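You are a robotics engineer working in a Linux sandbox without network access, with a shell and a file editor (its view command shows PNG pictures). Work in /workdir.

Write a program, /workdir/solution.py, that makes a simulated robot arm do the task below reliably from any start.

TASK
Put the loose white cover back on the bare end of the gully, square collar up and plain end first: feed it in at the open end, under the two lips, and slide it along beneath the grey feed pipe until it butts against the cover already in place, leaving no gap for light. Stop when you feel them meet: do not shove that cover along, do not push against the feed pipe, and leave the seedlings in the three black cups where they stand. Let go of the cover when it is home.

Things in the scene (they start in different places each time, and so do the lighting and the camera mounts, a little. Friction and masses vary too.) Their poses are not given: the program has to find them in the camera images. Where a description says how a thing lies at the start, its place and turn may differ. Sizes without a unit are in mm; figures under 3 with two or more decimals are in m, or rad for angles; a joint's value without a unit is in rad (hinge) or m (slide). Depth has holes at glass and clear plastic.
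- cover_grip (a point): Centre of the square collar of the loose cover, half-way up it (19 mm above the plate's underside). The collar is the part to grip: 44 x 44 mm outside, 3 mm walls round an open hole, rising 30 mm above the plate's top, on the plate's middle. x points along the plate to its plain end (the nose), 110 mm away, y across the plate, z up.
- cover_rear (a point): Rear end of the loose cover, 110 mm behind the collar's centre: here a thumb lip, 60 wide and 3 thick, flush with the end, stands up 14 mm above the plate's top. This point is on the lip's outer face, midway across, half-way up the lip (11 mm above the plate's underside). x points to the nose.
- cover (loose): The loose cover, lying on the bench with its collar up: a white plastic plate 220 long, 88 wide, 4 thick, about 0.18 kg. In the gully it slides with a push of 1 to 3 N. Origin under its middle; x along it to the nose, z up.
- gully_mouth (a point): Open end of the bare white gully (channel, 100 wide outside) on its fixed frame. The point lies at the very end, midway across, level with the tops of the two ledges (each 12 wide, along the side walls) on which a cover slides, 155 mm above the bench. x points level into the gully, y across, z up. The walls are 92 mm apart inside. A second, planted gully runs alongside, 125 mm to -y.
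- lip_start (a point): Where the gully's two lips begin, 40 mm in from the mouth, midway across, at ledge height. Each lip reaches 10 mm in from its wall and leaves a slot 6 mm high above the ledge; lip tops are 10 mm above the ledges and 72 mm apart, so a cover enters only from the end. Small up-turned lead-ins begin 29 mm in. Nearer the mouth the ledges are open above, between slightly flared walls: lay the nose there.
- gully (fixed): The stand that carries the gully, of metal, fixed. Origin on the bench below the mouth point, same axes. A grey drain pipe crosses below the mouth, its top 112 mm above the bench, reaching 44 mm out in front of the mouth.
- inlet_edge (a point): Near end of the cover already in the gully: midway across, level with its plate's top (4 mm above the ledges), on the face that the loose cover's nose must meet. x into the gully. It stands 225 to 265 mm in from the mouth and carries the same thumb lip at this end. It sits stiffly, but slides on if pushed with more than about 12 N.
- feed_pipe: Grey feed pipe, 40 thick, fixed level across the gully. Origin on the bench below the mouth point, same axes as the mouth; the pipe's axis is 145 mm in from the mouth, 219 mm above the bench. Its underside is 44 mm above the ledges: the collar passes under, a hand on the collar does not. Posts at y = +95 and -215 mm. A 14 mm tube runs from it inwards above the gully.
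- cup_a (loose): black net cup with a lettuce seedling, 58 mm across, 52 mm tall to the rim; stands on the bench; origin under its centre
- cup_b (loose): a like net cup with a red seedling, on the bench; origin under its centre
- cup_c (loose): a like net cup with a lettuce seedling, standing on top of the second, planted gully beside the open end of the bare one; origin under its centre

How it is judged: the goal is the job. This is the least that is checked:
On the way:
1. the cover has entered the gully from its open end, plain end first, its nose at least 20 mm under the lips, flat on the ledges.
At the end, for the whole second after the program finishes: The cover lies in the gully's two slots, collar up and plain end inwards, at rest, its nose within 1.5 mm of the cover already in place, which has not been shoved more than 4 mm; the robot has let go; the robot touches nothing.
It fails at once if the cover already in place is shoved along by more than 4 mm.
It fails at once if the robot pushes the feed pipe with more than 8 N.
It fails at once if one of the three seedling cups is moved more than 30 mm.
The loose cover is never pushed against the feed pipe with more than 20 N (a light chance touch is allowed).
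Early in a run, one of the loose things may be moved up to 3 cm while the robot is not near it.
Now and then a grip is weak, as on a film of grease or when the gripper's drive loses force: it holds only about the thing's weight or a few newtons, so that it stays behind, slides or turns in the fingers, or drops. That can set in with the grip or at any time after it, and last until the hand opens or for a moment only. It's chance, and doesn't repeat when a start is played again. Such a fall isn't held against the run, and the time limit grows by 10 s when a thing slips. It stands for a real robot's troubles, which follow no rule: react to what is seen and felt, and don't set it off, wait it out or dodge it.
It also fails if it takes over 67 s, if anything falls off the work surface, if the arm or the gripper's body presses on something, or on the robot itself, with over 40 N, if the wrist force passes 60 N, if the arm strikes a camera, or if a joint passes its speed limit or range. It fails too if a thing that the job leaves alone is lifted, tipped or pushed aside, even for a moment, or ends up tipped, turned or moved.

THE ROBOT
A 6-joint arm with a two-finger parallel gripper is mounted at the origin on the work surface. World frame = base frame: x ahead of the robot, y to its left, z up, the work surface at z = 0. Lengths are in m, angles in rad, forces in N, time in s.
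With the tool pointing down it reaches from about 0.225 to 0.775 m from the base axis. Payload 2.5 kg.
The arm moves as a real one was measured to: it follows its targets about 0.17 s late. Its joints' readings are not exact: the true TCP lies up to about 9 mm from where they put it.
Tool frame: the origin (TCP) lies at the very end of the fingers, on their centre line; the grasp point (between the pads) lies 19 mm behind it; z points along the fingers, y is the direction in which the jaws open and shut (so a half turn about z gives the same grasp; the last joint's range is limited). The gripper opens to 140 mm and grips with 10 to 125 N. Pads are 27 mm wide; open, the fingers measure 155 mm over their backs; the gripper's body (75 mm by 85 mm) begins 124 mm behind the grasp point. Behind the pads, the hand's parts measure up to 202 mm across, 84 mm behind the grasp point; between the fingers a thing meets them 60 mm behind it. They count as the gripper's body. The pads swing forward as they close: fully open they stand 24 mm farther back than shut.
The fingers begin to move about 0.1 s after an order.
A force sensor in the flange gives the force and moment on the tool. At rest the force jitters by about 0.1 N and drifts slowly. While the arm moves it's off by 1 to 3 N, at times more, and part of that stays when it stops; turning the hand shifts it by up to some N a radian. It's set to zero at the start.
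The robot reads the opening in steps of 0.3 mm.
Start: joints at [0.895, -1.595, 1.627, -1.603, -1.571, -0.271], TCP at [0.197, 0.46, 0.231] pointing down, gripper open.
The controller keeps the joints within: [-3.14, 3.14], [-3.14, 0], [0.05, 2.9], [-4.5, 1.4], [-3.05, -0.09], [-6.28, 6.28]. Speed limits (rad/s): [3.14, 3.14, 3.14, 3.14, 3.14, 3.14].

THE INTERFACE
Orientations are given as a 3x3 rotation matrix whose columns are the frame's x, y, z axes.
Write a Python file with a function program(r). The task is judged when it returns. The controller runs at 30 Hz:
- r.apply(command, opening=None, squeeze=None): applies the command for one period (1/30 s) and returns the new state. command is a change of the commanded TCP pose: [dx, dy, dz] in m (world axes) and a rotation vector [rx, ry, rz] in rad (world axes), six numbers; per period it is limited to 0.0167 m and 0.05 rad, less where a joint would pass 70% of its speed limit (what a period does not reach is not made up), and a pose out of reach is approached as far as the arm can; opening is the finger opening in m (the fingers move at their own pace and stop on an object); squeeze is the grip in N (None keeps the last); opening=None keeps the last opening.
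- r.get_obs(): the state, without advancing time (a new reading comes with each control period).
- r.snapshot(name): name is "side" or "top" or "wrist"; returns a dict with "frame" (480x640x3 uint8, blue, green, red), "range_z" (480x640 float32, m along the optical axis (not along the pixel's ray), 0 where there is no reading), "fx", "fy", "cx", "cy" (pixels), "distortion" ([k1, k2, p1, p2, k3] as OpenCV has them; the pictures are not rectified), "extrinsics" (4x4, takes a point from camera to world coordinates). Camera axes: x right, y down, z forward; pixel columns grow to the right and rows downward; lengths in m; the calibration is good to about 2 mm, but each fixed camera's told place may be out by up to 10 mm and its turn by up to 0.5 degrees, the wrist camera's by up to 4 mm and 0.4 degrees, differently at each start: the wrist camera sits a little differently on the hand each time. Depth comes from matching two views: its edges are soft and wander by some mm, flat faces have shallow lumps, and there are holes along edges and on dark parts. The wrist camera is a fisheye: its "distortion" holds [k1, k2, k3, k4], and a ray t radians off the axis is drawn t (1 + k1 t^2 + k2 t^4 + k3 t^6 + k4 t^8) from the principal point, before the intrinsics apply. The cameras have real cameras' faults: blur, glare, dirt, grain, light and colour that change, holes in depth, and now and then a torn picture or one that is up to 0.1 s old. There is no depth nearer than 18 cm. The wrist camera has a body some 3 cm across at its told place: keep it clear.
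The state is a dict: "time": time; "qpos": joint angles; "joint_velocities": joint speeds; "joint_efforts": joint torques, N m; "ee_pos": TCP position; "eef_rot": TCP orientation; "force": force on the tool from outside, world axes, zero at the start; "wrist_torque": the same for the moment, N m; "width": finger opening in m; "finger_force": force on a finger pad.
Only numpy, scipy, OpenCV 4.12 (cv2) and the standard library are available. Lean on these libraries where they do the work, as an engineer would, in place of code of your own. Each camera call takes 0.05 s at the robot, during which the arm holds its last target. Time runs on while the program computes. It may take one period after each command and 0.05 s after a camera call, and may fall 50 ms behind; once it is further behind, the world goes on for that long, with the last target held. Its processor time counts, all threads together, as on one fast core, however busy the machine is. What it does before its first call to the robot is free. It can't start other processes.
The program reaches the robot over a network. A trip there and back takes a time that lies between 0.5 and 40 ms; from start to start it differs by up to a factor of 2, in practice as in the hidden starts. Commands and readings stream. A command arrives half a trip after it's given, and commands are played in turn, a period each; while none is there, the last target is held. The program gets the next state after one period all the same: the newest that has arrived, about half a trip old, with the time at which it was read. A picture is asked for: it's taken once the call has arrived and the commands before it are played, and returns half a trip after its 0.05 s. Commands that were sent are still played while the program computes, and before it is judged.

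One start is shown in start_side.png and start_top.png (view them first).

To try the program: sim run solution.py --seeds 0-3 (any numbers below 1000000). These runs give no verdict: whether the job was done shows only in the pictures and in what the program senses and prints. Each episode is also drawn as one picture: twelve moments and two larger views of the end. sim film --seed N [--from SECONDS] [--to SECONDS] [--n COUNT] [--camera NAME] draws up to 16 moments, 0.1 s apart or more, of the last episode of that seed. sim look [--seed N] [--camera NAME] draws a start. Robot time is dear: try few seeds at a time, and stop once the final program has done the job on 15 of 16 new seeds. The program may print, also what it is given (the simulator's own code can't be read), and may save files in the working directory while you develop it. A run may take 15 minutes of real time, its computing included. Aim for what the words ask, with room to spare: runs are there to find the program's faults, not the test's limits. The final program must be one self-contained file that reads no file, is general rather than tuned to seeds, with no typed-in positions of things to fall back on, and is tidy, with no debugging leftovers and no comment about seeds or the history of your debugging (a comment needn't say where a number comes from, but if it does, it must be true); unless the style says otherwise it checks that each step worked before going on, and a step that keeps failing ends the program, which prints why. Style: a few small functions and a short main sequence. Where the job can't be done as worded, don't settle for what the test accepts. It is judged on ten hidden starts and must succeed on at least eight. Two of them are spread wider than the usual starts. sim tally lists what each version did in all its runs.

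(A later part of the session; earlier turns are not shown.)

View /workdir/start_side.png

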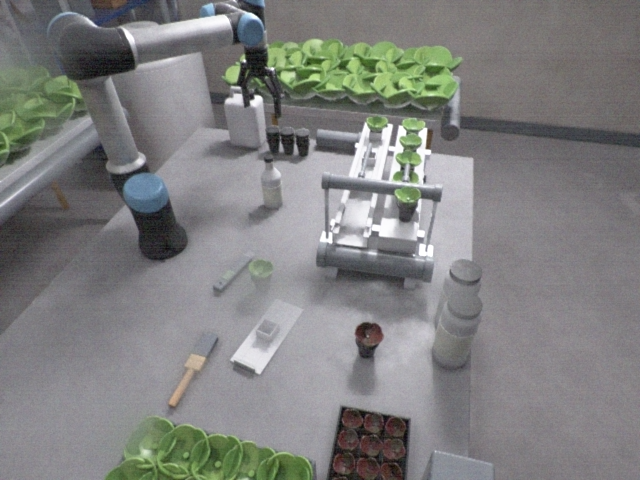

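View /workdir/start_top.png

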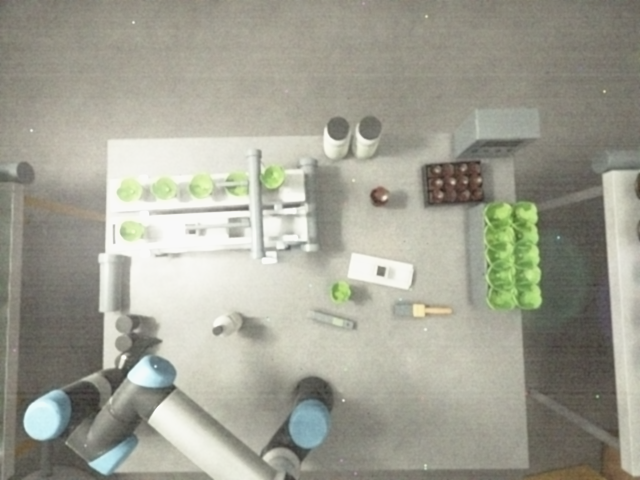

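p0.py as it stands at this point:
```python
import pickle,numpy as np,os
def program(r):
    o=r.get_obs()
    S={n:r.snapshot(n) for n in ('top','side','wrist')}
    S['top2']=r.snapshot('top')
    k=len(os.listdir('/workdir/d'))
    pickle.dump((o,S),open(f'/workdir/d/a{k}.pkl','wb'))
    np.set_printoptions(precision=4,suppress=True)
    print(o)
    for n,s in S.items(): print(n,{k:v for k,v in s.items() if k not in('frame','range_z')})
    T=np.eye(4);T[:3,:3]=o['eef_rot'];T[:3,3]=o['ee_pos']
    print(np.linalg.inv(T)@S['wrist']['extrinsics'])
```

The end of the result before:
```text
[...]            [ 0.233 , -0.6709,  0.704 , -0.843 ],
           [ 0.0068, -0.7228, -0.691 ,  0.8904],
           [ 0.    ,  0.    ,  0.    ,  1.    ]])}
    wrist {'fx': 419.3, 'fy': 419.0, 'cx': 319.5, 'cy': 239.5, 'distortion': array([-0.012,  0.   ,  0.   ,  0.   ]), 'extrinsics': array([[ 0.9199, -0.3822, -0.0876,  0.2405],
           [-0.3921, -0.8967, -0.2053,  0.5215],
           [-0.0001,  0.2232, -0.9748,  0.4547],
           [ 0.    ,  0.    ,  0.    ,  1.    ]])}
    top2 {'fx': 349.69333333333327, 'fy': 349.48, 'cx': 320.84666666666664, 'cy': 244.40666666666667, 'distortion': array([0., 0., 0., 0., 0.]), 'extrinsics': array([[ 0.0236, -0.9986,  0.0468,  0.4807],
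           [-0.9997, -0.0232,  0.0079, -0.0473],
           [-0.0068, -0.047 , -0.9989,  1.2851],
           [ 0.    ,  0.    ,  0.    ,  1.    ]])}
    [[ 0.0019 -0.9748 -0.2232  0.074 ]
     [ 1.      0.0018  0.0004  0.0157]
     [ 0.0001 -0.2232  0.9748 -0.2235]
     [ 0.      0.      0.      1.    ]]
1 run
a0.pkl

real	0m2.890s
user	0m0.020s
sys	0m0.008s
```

```bash
cd /workdir; cat > v0.py <<'E'
import pickle,numpy as np,cv2
o,S=pickle.load(open('d/a0.pkl','rb'))
def cloud(s):
    K=np.array([[s['fx'],0,s['cx']],[0,s['fy'],s['cy']],[0,0,1]])
    uv=np.mgrid[0:480,0:640][::-1].reshape(2,-1).T.astype(np.float32)[:,None]
    D=np.array(s['distortion'])
    n=(cv2.fisheye.undistortPoints(uv,K,D) if len(D)==4 else cv2.undistortPoints(uv,K,D)).reshape(480,640,2)
    z=s['range_z'][...,None]
    P=np.dstack([n*z,z]);E=s['extrinsics']
    return P@E[:3,:3].T+E[:3,3]
out=[]
for n in('top','top2','side','wrist'):
    P=cloud(S[n]);h=cv2.applyColorMap(np.clip((P[...,2]+.02)/(.28 if n!='top2' else .07)*255,0,255).astype(np.uint8),cv2.COLORMAP_TURBO);h[S[n]['range_z']==0]=0
    out.append(cv2.resize(h,None,fx=1.5,fy=1.5,interpolation=0))
cv2.imwrite('m.png',np.vstack([np.hstack(out[:2]),np.hstack(out[2:])]))
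E
python3 v0.py
```

View /workdir/m.png

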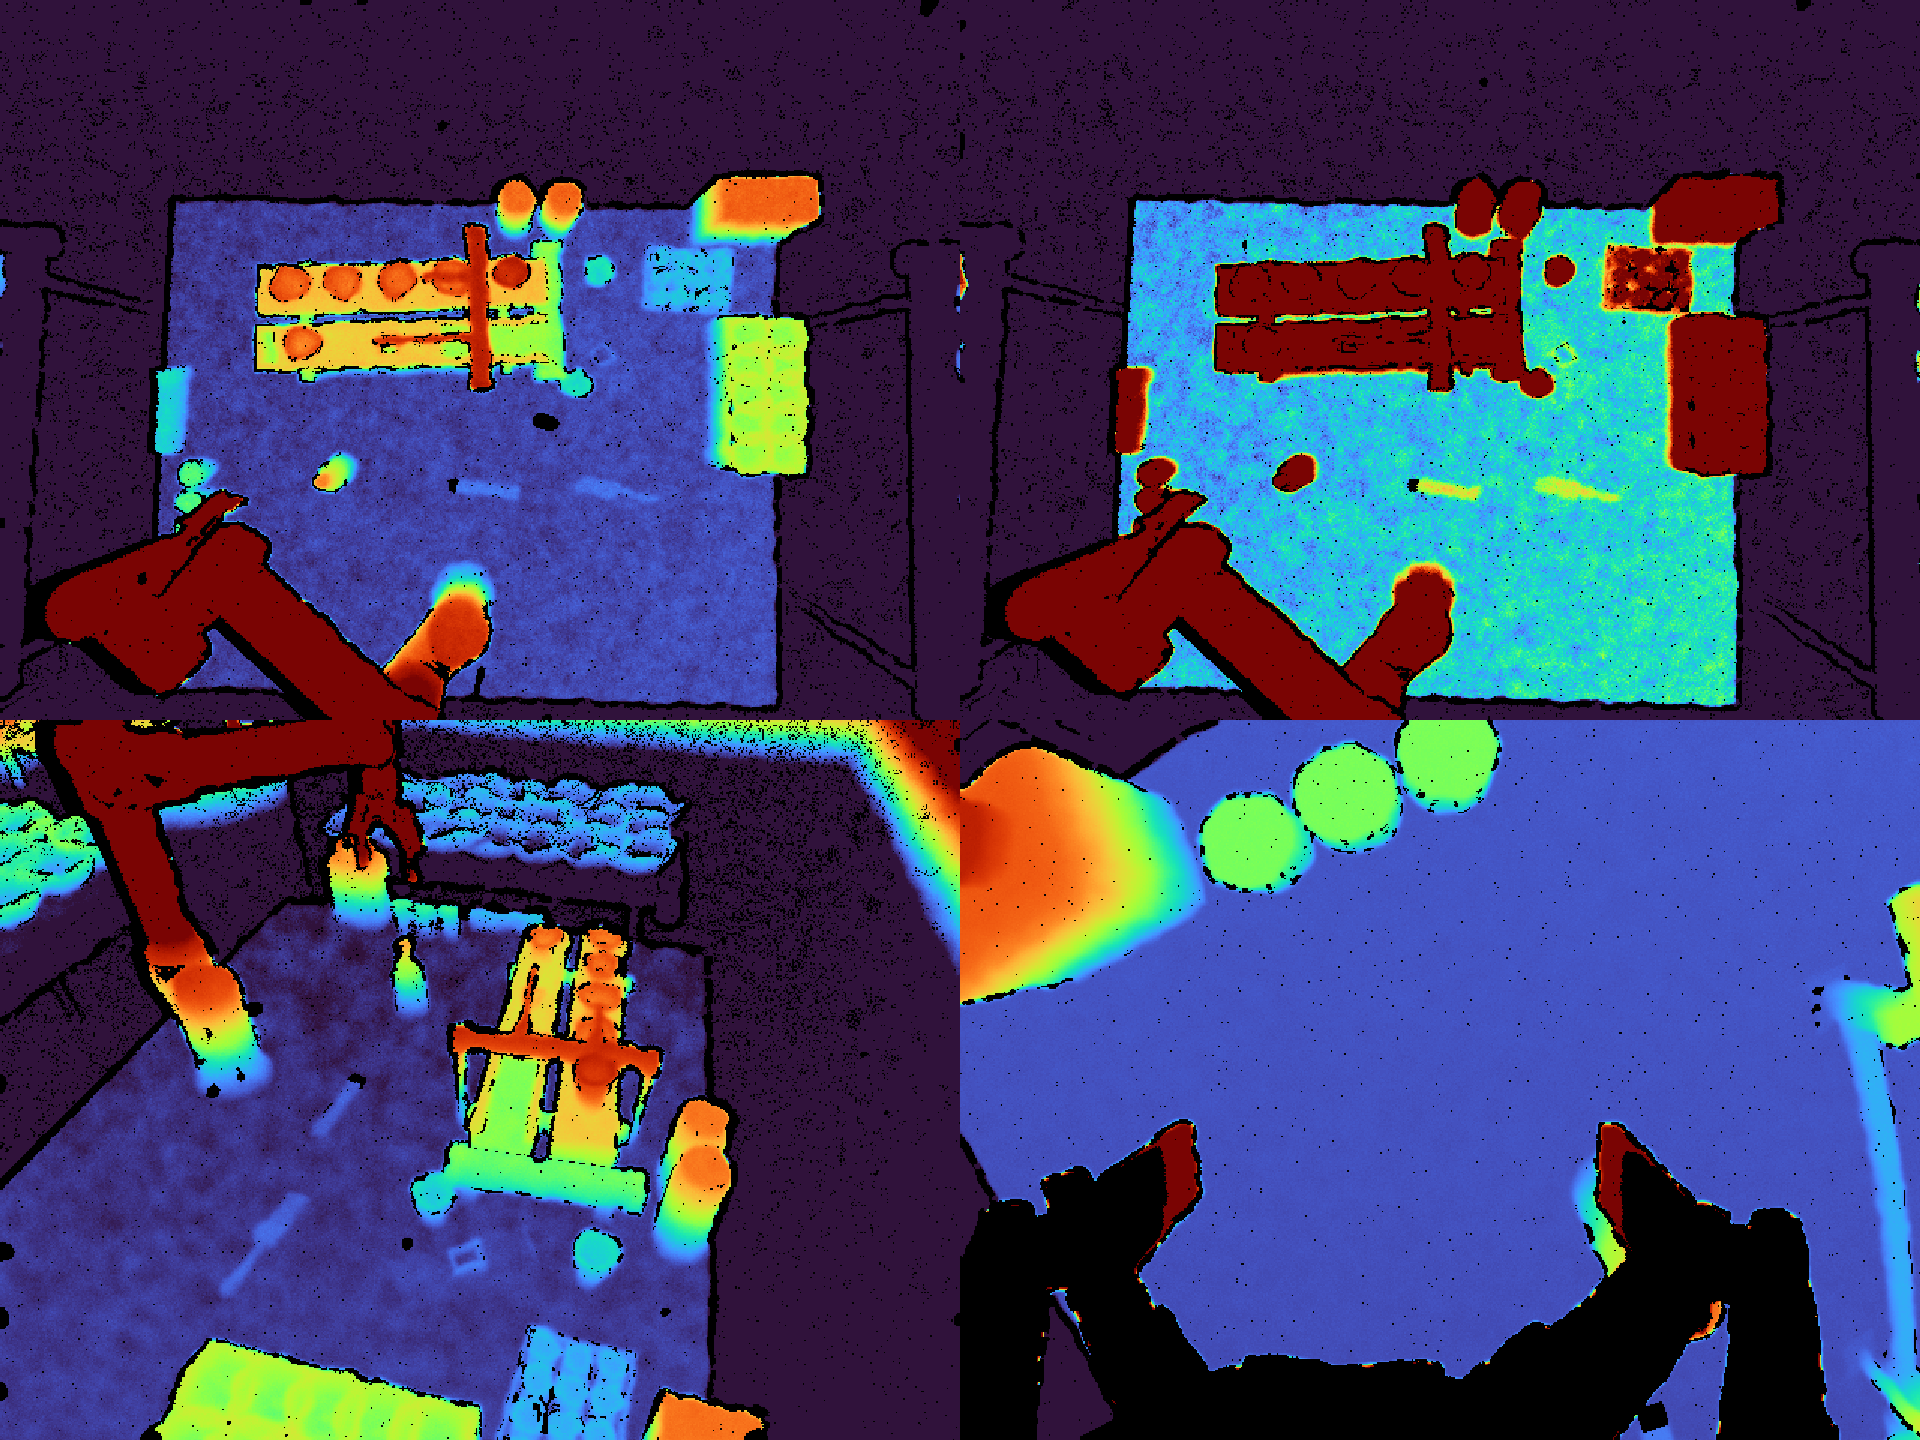

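```bash
cd /workdir; cat > lib0.py <<'E'
import numpy as np, cv2
from scipy.spatial.transform import Rotation as Rot
def frame(x,y,z,yaw):
    T=np.eye(4);T[:3,:3]=Rot.from_euler('z',yaw).as_matrix();T[:3,3]=x,y,z;return T
def tf(T,P): return np.asarray(P)@T[:3,:3].T+T[:3,3]
_r={}
def cloud(s):
    key=(s['fx'],s['cx'])
    if key not in _r:
        K=np.array([[s['fx'],0,s['cx']],[0,s['fy'],s['cy']],[0,0,1]])
        uv=np.mgrid[0:480,0:640][::-1].reshape(2,-1).T.astype(np.float32)[:,None].copy()
        D=np.array(s['distortion'])
        _r[key]=(cv2.fisheye.undistortPoints(uv,K,D) if len(D)==4 else cv2.undistortPoints(uv,K,D)).reshape(480,640,2)
    n=_r[key];z=s['range_z'][...,None]
    return tf(s['extrinsics'],np.dstack([n*z,z])[s['range_z']>0])
def project(s,P):
    c=tf(np.linalg.inv(s['extrinsics']),P);D=np.array(s['distortion'])
    n=c[...,:2]/c[...,2:]
    r=np.linalg.norm(n,axis=-1,keepdims=True)+1e-9
    if len(D)==4:
        t=np.arctan(r);n=n/r*t*np.polyval([*D[::-1],1],t*t)
    else: n=n*np.polyval([D[4],D[1],D[0],1],r*r)
    return (n*[s['fx'],s['fy']]+[s['cx'],s['cy']]).astype(np.float32)
def grid(x0,x1,y0,y1,c): return np.meshgrid(np.arange(x0,x1+c/2,c),np.arange(y0,y1+c/2,c),indexing='ij')
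def ortho(s,T,X,Y,z=0,img=None):
    uv=project(s,tf(T,np.dstack([X,Y,X*0+z])))
    return cv2.remap(s['frame'] if img is None else img,uv,None,cv2.INTER_LINEAR)
def hmap(P,X,Y):
    c=X[1,0]-X[0,0];i=np.rint((P[:,0]-X[0,0])/c).astype(int);j=np.rint((P[:,1]-Y[0,0])/c).astype(int)
    k=(i>=0)&(j>=0)&(i<X.shape[0])&(j<X.shape[1])
    H=np.full(X.shape,-1,np.float32);np.maximum.at(H,(i[k],j[k]),P[k,2].astype(np.float32));return H
def match(img,X,Y,shape,rad,yaws,method=cv2.TM_CCORR):
    c=X[1,0]-X[0,0];n=int(rad/c);U,V=np.mgrid[-n:n+1,-n:n+1]*c;best=[]
    im=cv2.copyMakeBorder(img,n,n,n,n,cv2.BORDER_REPLICATE)
    for a in yaws:
        t=shape(U*np.cos(a)+V*np.sin(a),V*np.cos(a)-U*np.sin(a)).astype(np.float32)
        _,sc,_,(j,i)=cv2.minMaxLoc(cv2.matchTemplate(im,t,method));best.append((sc,X[i,j],Y[i,j],a))
    return max(best)
def box(x,y,x0,x1,y0,y1): return (x>=x0)&(x<=x1)&(y>=y0)&(y<=y1)
def stand(x,y):
    x=x+.145;y=y-.06
    return np.select([box(x,y,.125,.165,-.235,.115),box(x,y,0,.24,-.034,.034),box(x,y,0,.6,-.05,.05)|box(x,y,0,.6,-.175,-.075),box(x,y,-.044,0,-.21,.085)],[.235,.115,.162,.105],0)
def coarse_gully(s):
    X,Y=grid(.1,.95,-.6,.7,.006);H=hmap(cloud(s),X,Y);H=np.where(H<-.5,cv2.medianBlur(H,3),H);H[(H<0)|(H>.28)]=0
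    sc,x,y,a=match(H,X,Y,stand,.24,np.radians(np.arange(0,360,3)),cv2.TM_CCOEFF_NORMED)
    return sc,frame(x,y,0,a)@frame(-.145,.06,0,0)
def coarse_cover(s):
    X,Y=grid(.1,.9,-.65,.45,.004);I=np.eye(4)
    g=np.log(ortho(s,I,X,Y,.004).min(2).astype(np.float32)+10)
    def plate(x,y):
        a=box(x,y,-.11,.11,-.044,.044);b=box(x,y,-.125,.125,-.059,.059)&~a;a=a&~box(x,y,-.03,.03,-.03,.03);return a/a.sum()-b/b.sum()
    d=ortho(s,I,X,Y,0,cv2.medianBlur(s['range_z'],5));e=tf(np.linalg.inv(s['extrinsics']),np.dstack([X,Y,X*0]))[...,2]
    flat=abs(d-e)<.035;g[~flat]=np.median(g[flat])
    sc,x,y,a=match(g,X,Y,plate,.14,np.radians(np.arange(0,180,4)))
    return sc,frame(x,y,0,a)
DOWN=np.diag([1.,-1,-1,1])
class Arm:
    def __init__(s,r):
        s.r=r;s.o=r.get_obs();s.T=s.pose();s.log=[]
    def pose(s):
        T=np.eye(4);T[:3,:3]=s.o['eef_rot'];T[:3,3]=s.o['ee_pos'];return T@DOWN
    def step(s,T=None,**k):
        T=s.T if T is None else T
        s.o=s.r.apply([*(T[:3,3]-s.T[:3,3]),*Rot.from_matrix(T[:3,:3]@s.T[:3,:3].T).as_rotvec()],**k);s.T=T;s.log.append((T,s.o))
    def wait(s,t,**k):
        for _ in range(round(t*30)): s.step(**k)
    def move(s,T,v=.25,settle=.4):
        A=s.T;d=T[:3,3]-A[:3,3];w=Rot.from_matrix(T[:3,:3]@A[:3,:3].T).as_rotvec()
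        n=int(30*max(np.linalg.norm(d)/v,np.linalg.norm(w)/.85,.4))
        for i in range(1,n+1):
            u=(1-np.cos(np.pi*i/n))/2;B=np.eye(4);B[:3,3]=A[:3,3]+u*d;B[:3,:3]=Rot.from_rotvec(u*w).as_matrix()@A[:3,:3];s.step(B)
        s.wait(settle)
E
cat > t.py <<'E'
from lib0 import *
import pickle,time
o,S=pickle.load(open('d/a0.pkl','rb'))
s=S['top'];t=time.process_time();print(g:=coarse_gully(s),time.process_time()-t);print(c:=coarse_cover(s),time.process_time()-t)
im=s['frame'].copy()
for T,P in((g[1],[[0,.05,.16],[.5,.05,.16],[.5,-.05,.16],[0,-.05,.16]]),(c[1],[[.11,.044,0],[-.11,.044,0],[-.11,-.044,0],[.11,-.044,0]])):
    cv2.polylines(im,[project(s,tf(T,P)).astype(np.int32)],True,(0,0,255))
cv2.imwrite('m.png',cv2.resize(im,None,fx=2,fy=2))
E
python3 t.py
```

View /workdir/m.png

```text
(0.8576272130012512, array([[-0.05233596, -0.99862953,  0.        ,  0.59967094],
       [ 0.99862953, -0.05233596,  0.        , -0.17794144],
       [ 0.        ,  0.        ,  1.        ,  0.        ],
       [ 0.        ,  0.        ,  0.        ,  1.        ]])) 0.50611161
(0.38427338004112244, array([[-0.0348995 , -0.99939083,  0.        ,  0.796     ],
       [ 0.99939083, -0.0348995 ,  0.        , -0.554     ],
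       [ 0.        ,  0.        ,  1.        ,  0.        ],
       [ 0.        ,  0.        ,  0.        ,  1.        ]])) 0.6091224
```

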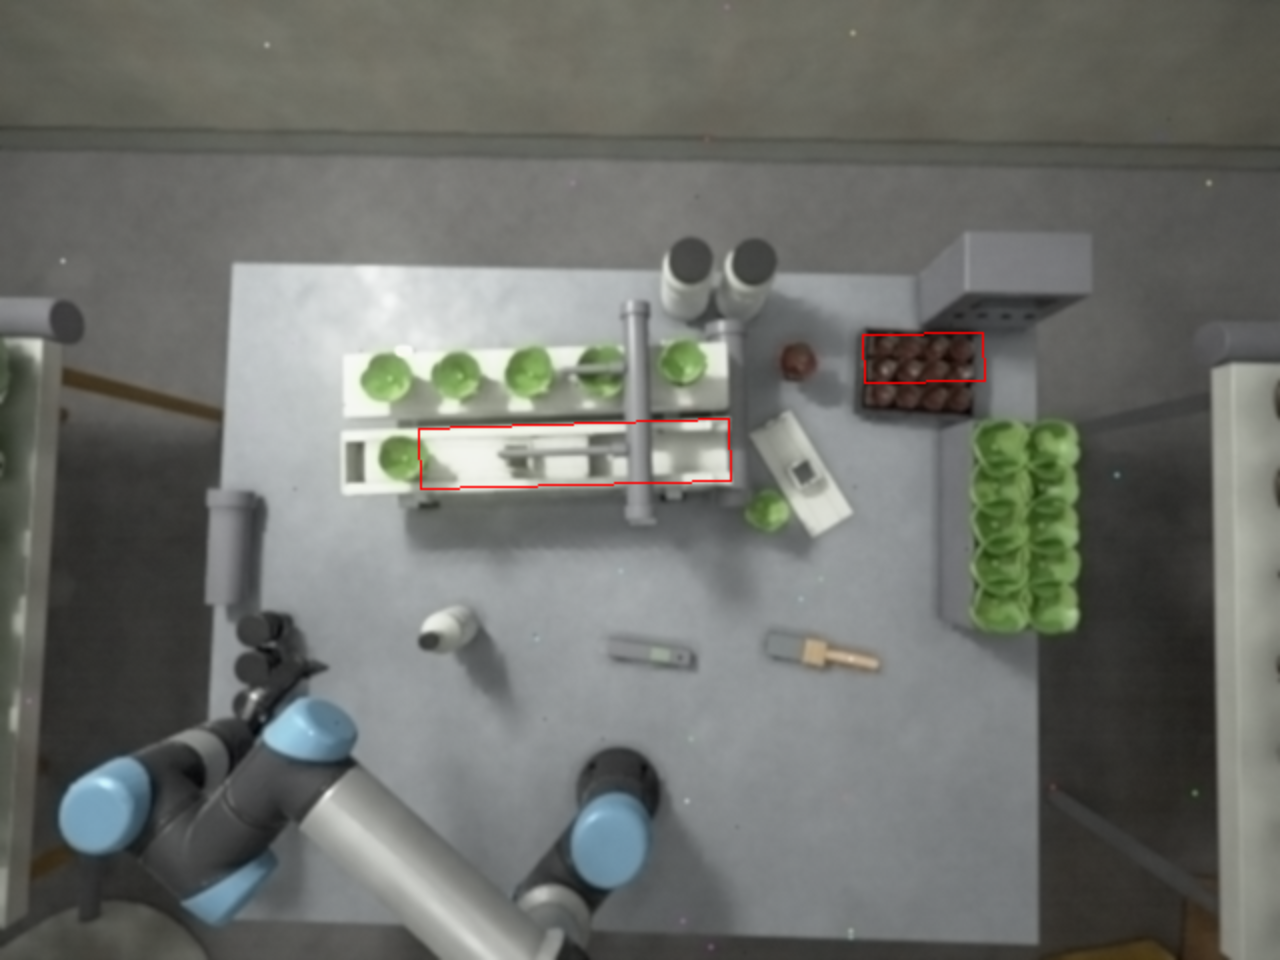

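```bash
cd /workdir; sed -i 's/g\[~flat\]=np.median(g\[flat\])/g[~flat]=np.median(g[flat]);g=np.clip(g-cv2.medianBlur((g*40).astype(np.uint8),61)\/np.float32(40),0,.25)*flat/' lib0.py; python3 t.py
(cat lib0.py; cat <<'E'
import pickle,os
def program(r):
    a=Arm(r);S={}
    def snap(n,c='wrist'): S[n]=r.snapshot(c);S[n]['T']=a.pose();S[n]['cmd']=a.T
    snap('top','top');snap('side','side')
    sc,G=coarse_gully(S['top']);sc2,C=coarse_cover(S['top']);print(sc,sc2,G[:2,3],C[:2,3])
    T=a.T.copy();T[2,3]=.32;a.move(T,settle=0)
    a.move(G@frame(.05,0,.32,0),.35);snap('g0')
    a.move(G@frame(.03,0,.26,0));snap('g1');a.wait(.2);snap('g1b')
    a.step(opening=.044);a.move(G@frame(-.06,0,.2,0),settle=.8);snap('g2')
    a.move(G@frame(-.2,0,.3,0));snap('sv')
    if C[:3,0]@G[:3,0]<0:C=C@frame(0,0,0,np.pi)
    a.step(opening=.08);a.move(C@frame(0,0,.3,0),settle=0);a.move(C@frame(-.0,0,.15,0));snap('c0');a.wait(.2);snap('c0b')
    a.wait(1.2,opening=0);snap('shut')
    print(a.T-a.pose(),a.o)
    k=len(os.listdir('/workdir/d'));pickle.dump((a.log,S),open(f'/workdir/d/b{k}.pkl','wb'))
E
) > p1.py; sim run p1.py --seeds 3-5; ls d
```

```text
(0.8576272130012512, array([[-0.05233596, -0.99862953,  0.        ,  0.59967094],
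       [ 0.99862953, -0.05233596,  0.        , -0.17794144],
       [ 0.        ,  0.        ,  1.        ,  0.        ],
       [ 0.        ,  0.        ,  0.        ,  1.        ]])) 0.5938009599999999
(0.13768859207630157, array([[ 0.8480481 , -0.52991926,  0.        ,  0.576     ],
       [ 0.52991926,  0.8480481 ,  0.        , -0.33      ],
       [ 0.        ,  0.        ,  1.        ,  0.        ],
       [ 0.        ,  0.        ,  0.        ,  1.        ]])) 0.6862874199999999
seed 3: ran (11.87 s, 0.2 s of it while the program computed)
  peaks (forces smoothed over 0.04 s; joint_speed as a share of its limit): {'wrist_N': 2.28, 'joint_speed': 0.48}
  printed:
    0.8576272130012512 0.13768859207630157 [ 0.59967094 -0.17794144] [ 0.576 -0.33 ]
    [[ 5.63799605e-06  9.02248051e-06 -9.89774917e-06  1.28020822e-02]
     [-9.02256918e-06  5.63822042e-06  1.96099124e-05 -1.88163485e-02]
     [-1.99813576e-06 -2.18751356e-05  2.41257236e-10  1.20540889e-05]
     [ 0.00000000e+00  0.00000000e+00  0.00000000e+00  0.00000000e+00]] {'time': 10.5083, 'qpos': array([-0.714576, -1.226376,  1.403796, -1.748196, -1.570788, -1.273092]), 'joint_velocities': array([-2.04384811e-04, -3.58159444e-04,  3.57964037e-04,  5.64348434e-04,
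           -1.81116319e-04, -7.19842072e-05]), 'joint_efforts': array([  0.0450735 , -39.08311014, -23.32818449,  -2.67743389,
             0.05688502,   0.11253749]), 'ee_pos': array([ 0.56319792, -0.31118365,  0.14998795]), 'eef_rot': array([[ 8.48042458e-01,  5.29928287e-01, -9.89774917e-06],
           [ 5.29928287e-01, -8.48042458e-01,  1.96099124e-05],
           [ 1.99813576e-06, -2.18751356e-05, -1.00000000e+00]]), 'force': array([ 0.50939178, -1.00178156,  0.05345513]), 'wrist_torque': array([-0.03975918, -0.00849586, -0.01016763]), 'finger_force': 0.0, 'width': 0.0}
seed 4: ran (11.32 s, 0.19 s of it while the program computed)
  peaks (forces smoothed over 0.04 s; joint_speed as a share of its limit): {'wrist_N': 2.25, 'joint_speed': 0.4}
  printed:
    0.8844014406204224 0.21215401589870453 [0.5760557  0.03417126] [ 0.456 -0.342]
    [[-2.85547413e-06 -6.41356214e-06  1.15746024e-06  1.07363868e-02]
     [ 6.41360219e-06 -2.85541753e-06  1.17188443e-05 -1.04410727e-02]
     [-5.82380409e-06 -1.02349564e-05  6.93355373e-11  4.76653699e-06]
     [ 0.00000000e+00  0.00000000e+00  0.00000000e+00  0.00000000e+00]] {'time': 9.9583, 'qpos': array([-0.883848, -1.435632,  1.667976, -1.803132, -1.570788, -1.30272 ]), 'joint_velocities': array([-0.00044748, -0.0001085 , -0.00032995, -0.00048154,  0.00081071,
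            0.00012207]), 'joint_efforts': array([-2.82040008e-02, -2.95222721e+01, -2.30840936e+01, -2.60959312e+00,
            3.63536441e-02,  1.86876747e-02]), 'ee_pos': array([ 0.44526361, -0.33155893,  0.14999523]), 'eef_rot': array([[ 9.13548313e-01,  4.06730230e-01,  1.15746024e-06],
           [ 4.06730229e-01, -9.13548313e-01,  1.17188443e-05],
           [ 5.82380409e-06, -1.02349564e-05, -1.00000000e+00]]), 'force': array([-0.17075498,  2.70195136,  0.32991845]), 'wrist_torque': array([ 0.04726236,  0.01053123, -0.02081099]), 'finger_force': 0.0, 'width': 0.0}
seed 5: ran (11.13 s, 0.2 s of it while the program computed)
  peaks (forces smoothed over 0.04 s; joint_speed as a share of its limit): {'wrist_N': 2.27, 'joint_speed': 0.41}
  printed:
    0.8744900822639465 0.19933879375457764 [0.62049351 0.02633887] [ 0.448 -0.234]
    [[-1.17193989e-05 -1.21359977e-05  1.82660662e-07  1.14187230e-02]
     [ 1.21360064e-05 -1.17193886e-05 -5.19148404e-06 -1.02715957e-02]
     [ 3.47484762e-06  3.86138648e-06  1.34925404e-11 -3.76472789e-06]
     [ 0.00000000e+00  0.00000000e+00  0.00000000e+00  0.00000000e+00]] {'time': 9.775, 'qpos': array([-0.750228, -1.591128,  1.833396, -1.813068, -1.5708  , -1.518156]), 'joint_velocities': array([ 3.47491802e-04, -8.92330684e-05, -3.43566976e-04,  7.25170468e-04,
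            5.82496856e-04, -5.65678266e-04]), 'joint_efforts': array([-6.53168678e-03, -2.24609488e+01, -2.30491480e+01, -2.64922388e+00,
           -2.73995364e-03,  3.27406829e-03]), 'ee_pos': array([ 0.43658128, -0.2237284 ,  0.15000376]), 'eef_rot': array([[ 7.19351520e-01,  6.94646234e-01,  1.82660662e-07],
           [ 6.94646234e-01, -7.19351520e-01, -5.19148404e-06],
           [-3.47484762e-06,  3.86138648e-06, -1.00000000e+00]]), 'force': array([1.03158095, 0.00223377, 0.53795235]), 'wrist_torque': array([-0.03195815, -0.06134809, -0.00528282]), 'finger_force': 0.0, 'width': 0.0}
seed 3 drawn, picture: /workdir/pics/film_4_3.png
seed 4 drawn, picture: /workdir/pics/film_4_4.png
seed 5 drawn, picture: /workdir/pics/film_4_5.png
3 run
a0.pkl
b1.pkl
b2.pkl
b3.pkl
```

```bash
cd /workdir; cat > v1.py <<'E'
import pickle,sys
from lib0 import *
rows=[]
for k in (1,2,3):
    L,S=pickle.load(open(f'd/b{k}.pkl','rb'))
    rows.append([S[n]['frame'] for n in ('g0','g1','g2','sv','c0','shut')])
    print(np.round(np.linalg.inv(S['g0']['T'])@S['g0']['extrinsics'],4),np.round(np.linalg.inv(S['c0']['T'])@S['c0']['extrinsics'],4))
cv2.imwrite('m.png',np.vstack([np.hstack(r[:3]) for r in rows]))
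cv2.imwrite('m2.png',np.vstack([np.hstack(r[3:]) for r in rows]))
E
python3 v1.py
```

View /workdir/m.png

View /workdir/m2.png

```text
[[ 1.900e-03 -9.748e-01 -2.232e-01  7.400e-02]
 [-1.000e+00 -1.900e-03 -4.000e-04 -1.570e-02]
 [-1.000e-04  2.232e-01 -9.748e-01  2.235e-01]
 [ 0.000e+00  0.000e+00  0.000e+00  1.000e+00]] [[ 1.900e-03 -9.748e-01 -2.232e-01  7.400e-02]
 [-1.000e+00 -1.800e-03 -3.000e-04 -1.570e-02]
 [-1.000e-04  2.232e-01 -9.748e-01  2.235e-01]
 [ 0.000e+00  0.000e+00  0.000e+00  1.000e+00]]
[[ 1.900e-03 -9.748e-01 -2.232e-01  7.400e-02]
 [-1.000e+00 -1.900e-03 -4.000e-04 -1.570e-02]
 [-1.000e-04  2.232e-01 -9.748e-01  2.236e-01]
 [ 0.000e+00  0.000e+00  0.000e+00  1.000e+00]] [[ 1.900e-03 -9.748e-01 -2.231e-01  7.400e-02]
 [-1.000e+00 -1.900e-03 -3.000e-04 -1.570e-02]
 [-1.000e-04  2.231e-01 -9.748e-01  2.235e-01]
 [ 0.000e+00  0.000e+00  0.000e+00  1.000e+00]]
[[ 1.900e-03 -9.748e-01 -2.232e-01  7.400e-02]
 [-1.000e+00 -1.900e-03 -4.000e-04 -1.570e-02]
 [-1.000e-04  2.232e-01 -9.748e-01  2.235e-01]
 [ 0.000e+00  0.000e+00  0.000e+00  1.000e+00]] [[ 1.900e-03 -9.748e-01 -2.232e-01  7.400e-02]
 [-1.000e+00 -1.900e-03 -4.000e-04 -1.570e-02]
 [-1.000e-04  2.232e-01 -9.748e-01  2.235e-01]
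 [ 0.000e+00  0.000e+00  0.000e+00  1.000e+00]]
```

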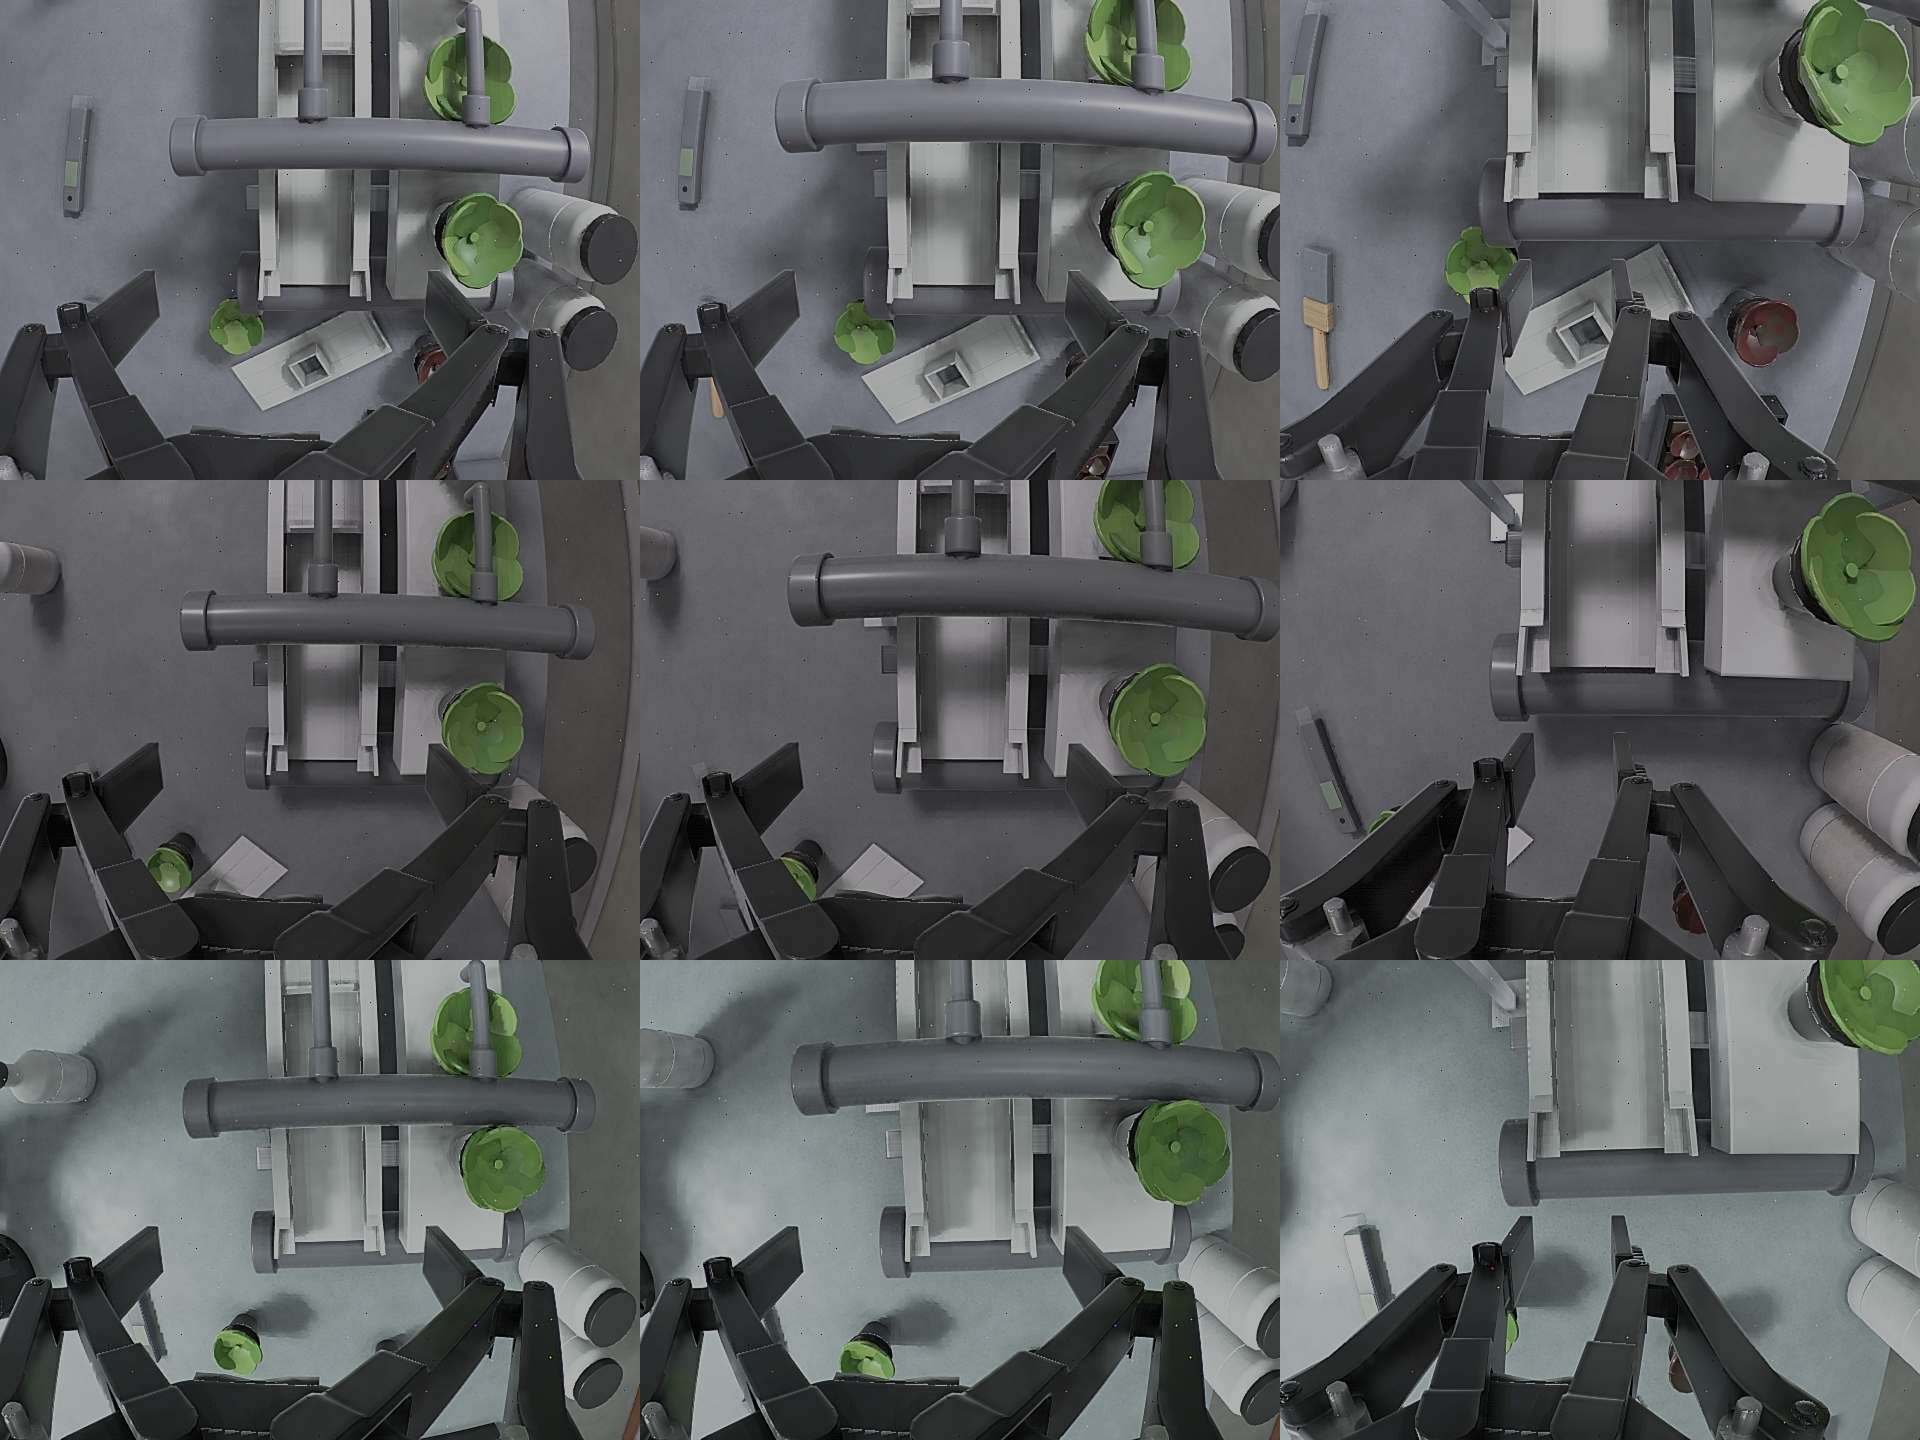

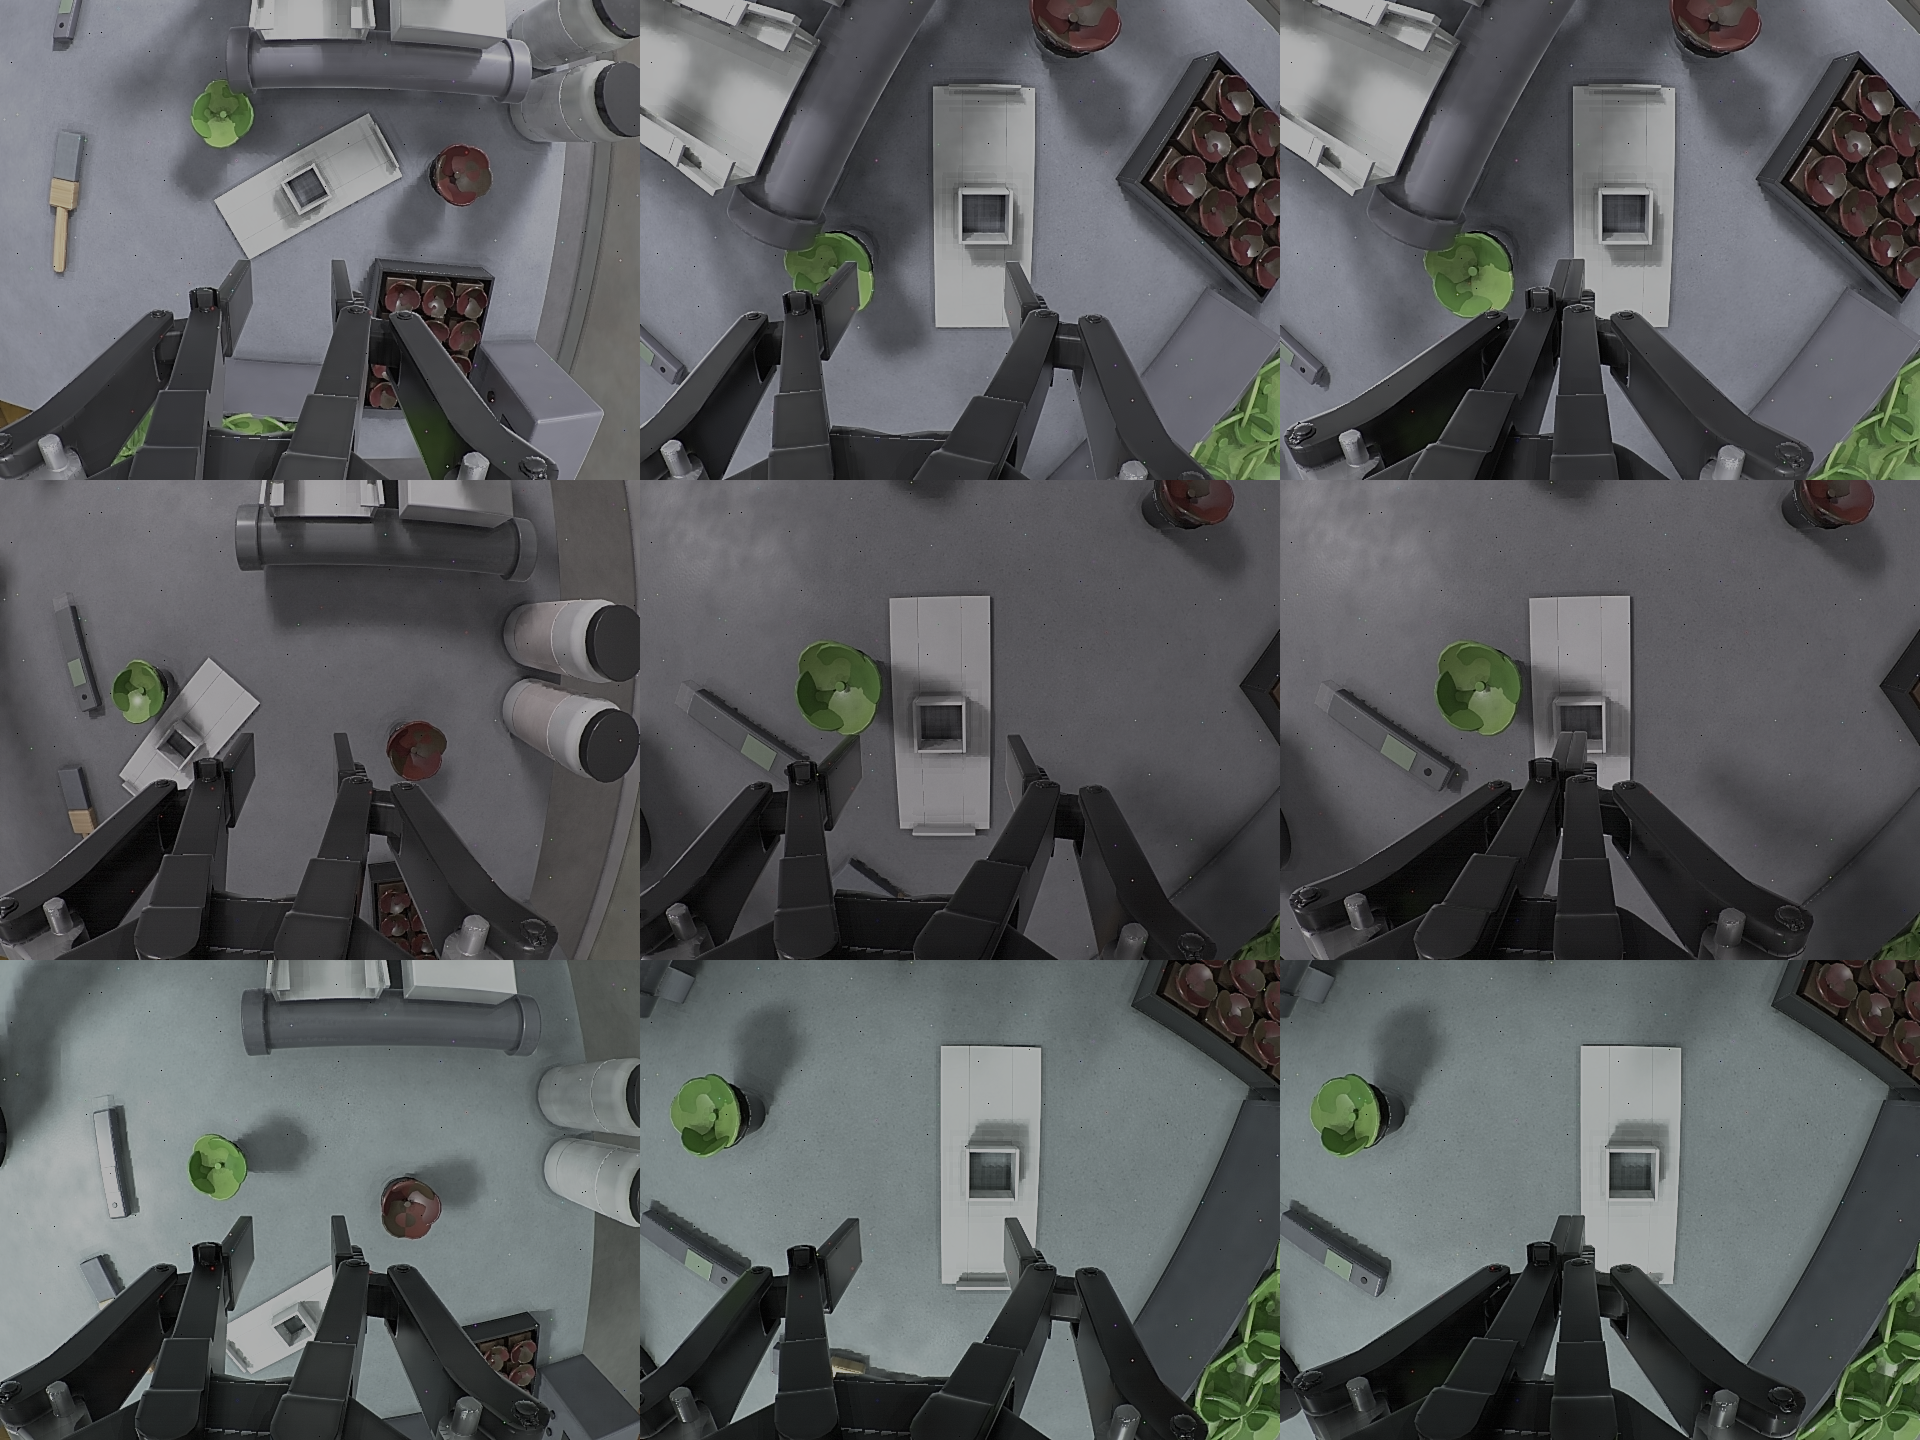

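```bash
cd /workdir; cat > v2.py <<'E'
import pickle,sys
from lib0 import *
np.set_printoptions(precision=4,suppress=True)
def col(H,a,b):
    h=cv2.applyColorMap(np.clip((H-a)/(b-a)*255,0,255).astype(np.uint8),cv2.COLORMAP_TURBO);h[H<-.5]=0;return h
def up(i): return cv2.resize(i[::-1,::-1],None,fx=2,fy=2,interpolation=0)
def plane(P):
    P=P[abs(P[:,2])<.02][::10]
    for t in(.02,.004,.002):
        A=np.c_[P[:,:2]-P[:,:2].mean(0),np.ones(len(P))];c=np.linalg.lstsq(A,P[:,2])[0];e=P[:,2]-A@c;P=P[abs(e)<t]
    return c,e.std()
r1=[];r2=[]
for k in (1,2,3):
    L,S=pickle.load(open(f'd/b{k}.pkl','rb'))
    for n in('g0','g1','g2','sv','c0','c0b'):print(k,n,plane(cloud(S[n])))
    G=coarse_gully(S['top'])[1];s=S['g0'];X,Y=grid(-.05,.31,-.08,.08,.001)
    H=hmap(tf(np.linalg.inv(G),cloud(s)),X,Y);r1+=[up(col(H,.135,.185)),up(ortho(s,G,X,Y,.165))]
    C=coarse_cover(S['top'])[1];s=S['c0'];X,Y=grid(-.14,.14,-.08,.08,.001)
    H=hmap(tf(np.linalg.inv(C),cloud(s)),X,Y);r2+=[up(col(H,-.01,.04)),up(ortho(s,C,X,Y,.004))]
cv2.imwrite('m.png',np.vstack([np.hstack(r1),np.hstack(r2)]))
E
python3 v2.py
```

View /workdir/m.png

```text
1 g0 (array([ 0.0084, -0.0098,  0.0052]), np.float64(0.0013253617840667717))
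1 g1 (array([ 0.0087, -0.0107,  0.0055]), np.float64(0.0013662913418730192))
1 g2 (array([ 0.007 , -0.0115,  0.0062]), np.float64(0.0013051398538561972))
1 sv (array([ 0.006 , -0.0114,  0.0064]), np.float64(0.0013447883982447707))
1 c0 (array([ 0.0049, -0.0076,  0.0073]), np.float64(0.001493156199929405))
1 c0b (array([ 0.0048, -0.0077,  0.0073]), np.float64(0.001482811516182017))
2 g0 (array([ 0.0121, -0.0033,  0.0026]), np.float64(0.0012068085690991636))
2 g1 (array([ 0.0122, -0.0037,  0.0025]), np.float64(0.0011304703233120579))
2 g2 (array([ 0.0118, -0.0051,  0.0028]), np.float64(0.001001883066391137))
2 sv (array([ 0.0101, -0.0077,  0.0036]), np.float64(0.0012628162206942824))
2 c0 (array([ 0.0063, -0.0105,  0.0036]), np.float64(0.0013413397379917046))
2 c0b (array([ 0.0062, -0.0106,  0.0036]), np.float64(0.0013465344231042222))
3 g0 (array([ 0.0103, -0.0049,  0.0004]), np.float64(0.001141836583752866))
3 g1 (array([ 0.0103, -0.005 ,  0.0004]), np.float64(0.0010525279333276222))
3 g2 (array([ 0.0097, -0.0067,  0.0012]), np.float64(0.0009738693700346818))
3 sv (array([ 0.0079, -0.0104,  0.0013]), np.float64(0.0011995468911073265))
3 c0 (array([ 0.0034, -0.0109,  0.0018]), np.float64(0.001374341621178912))
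3 c0b (array([ 0.0035, -0.0108,  0.0018]), np.float64(0.0013618465816412635))
```

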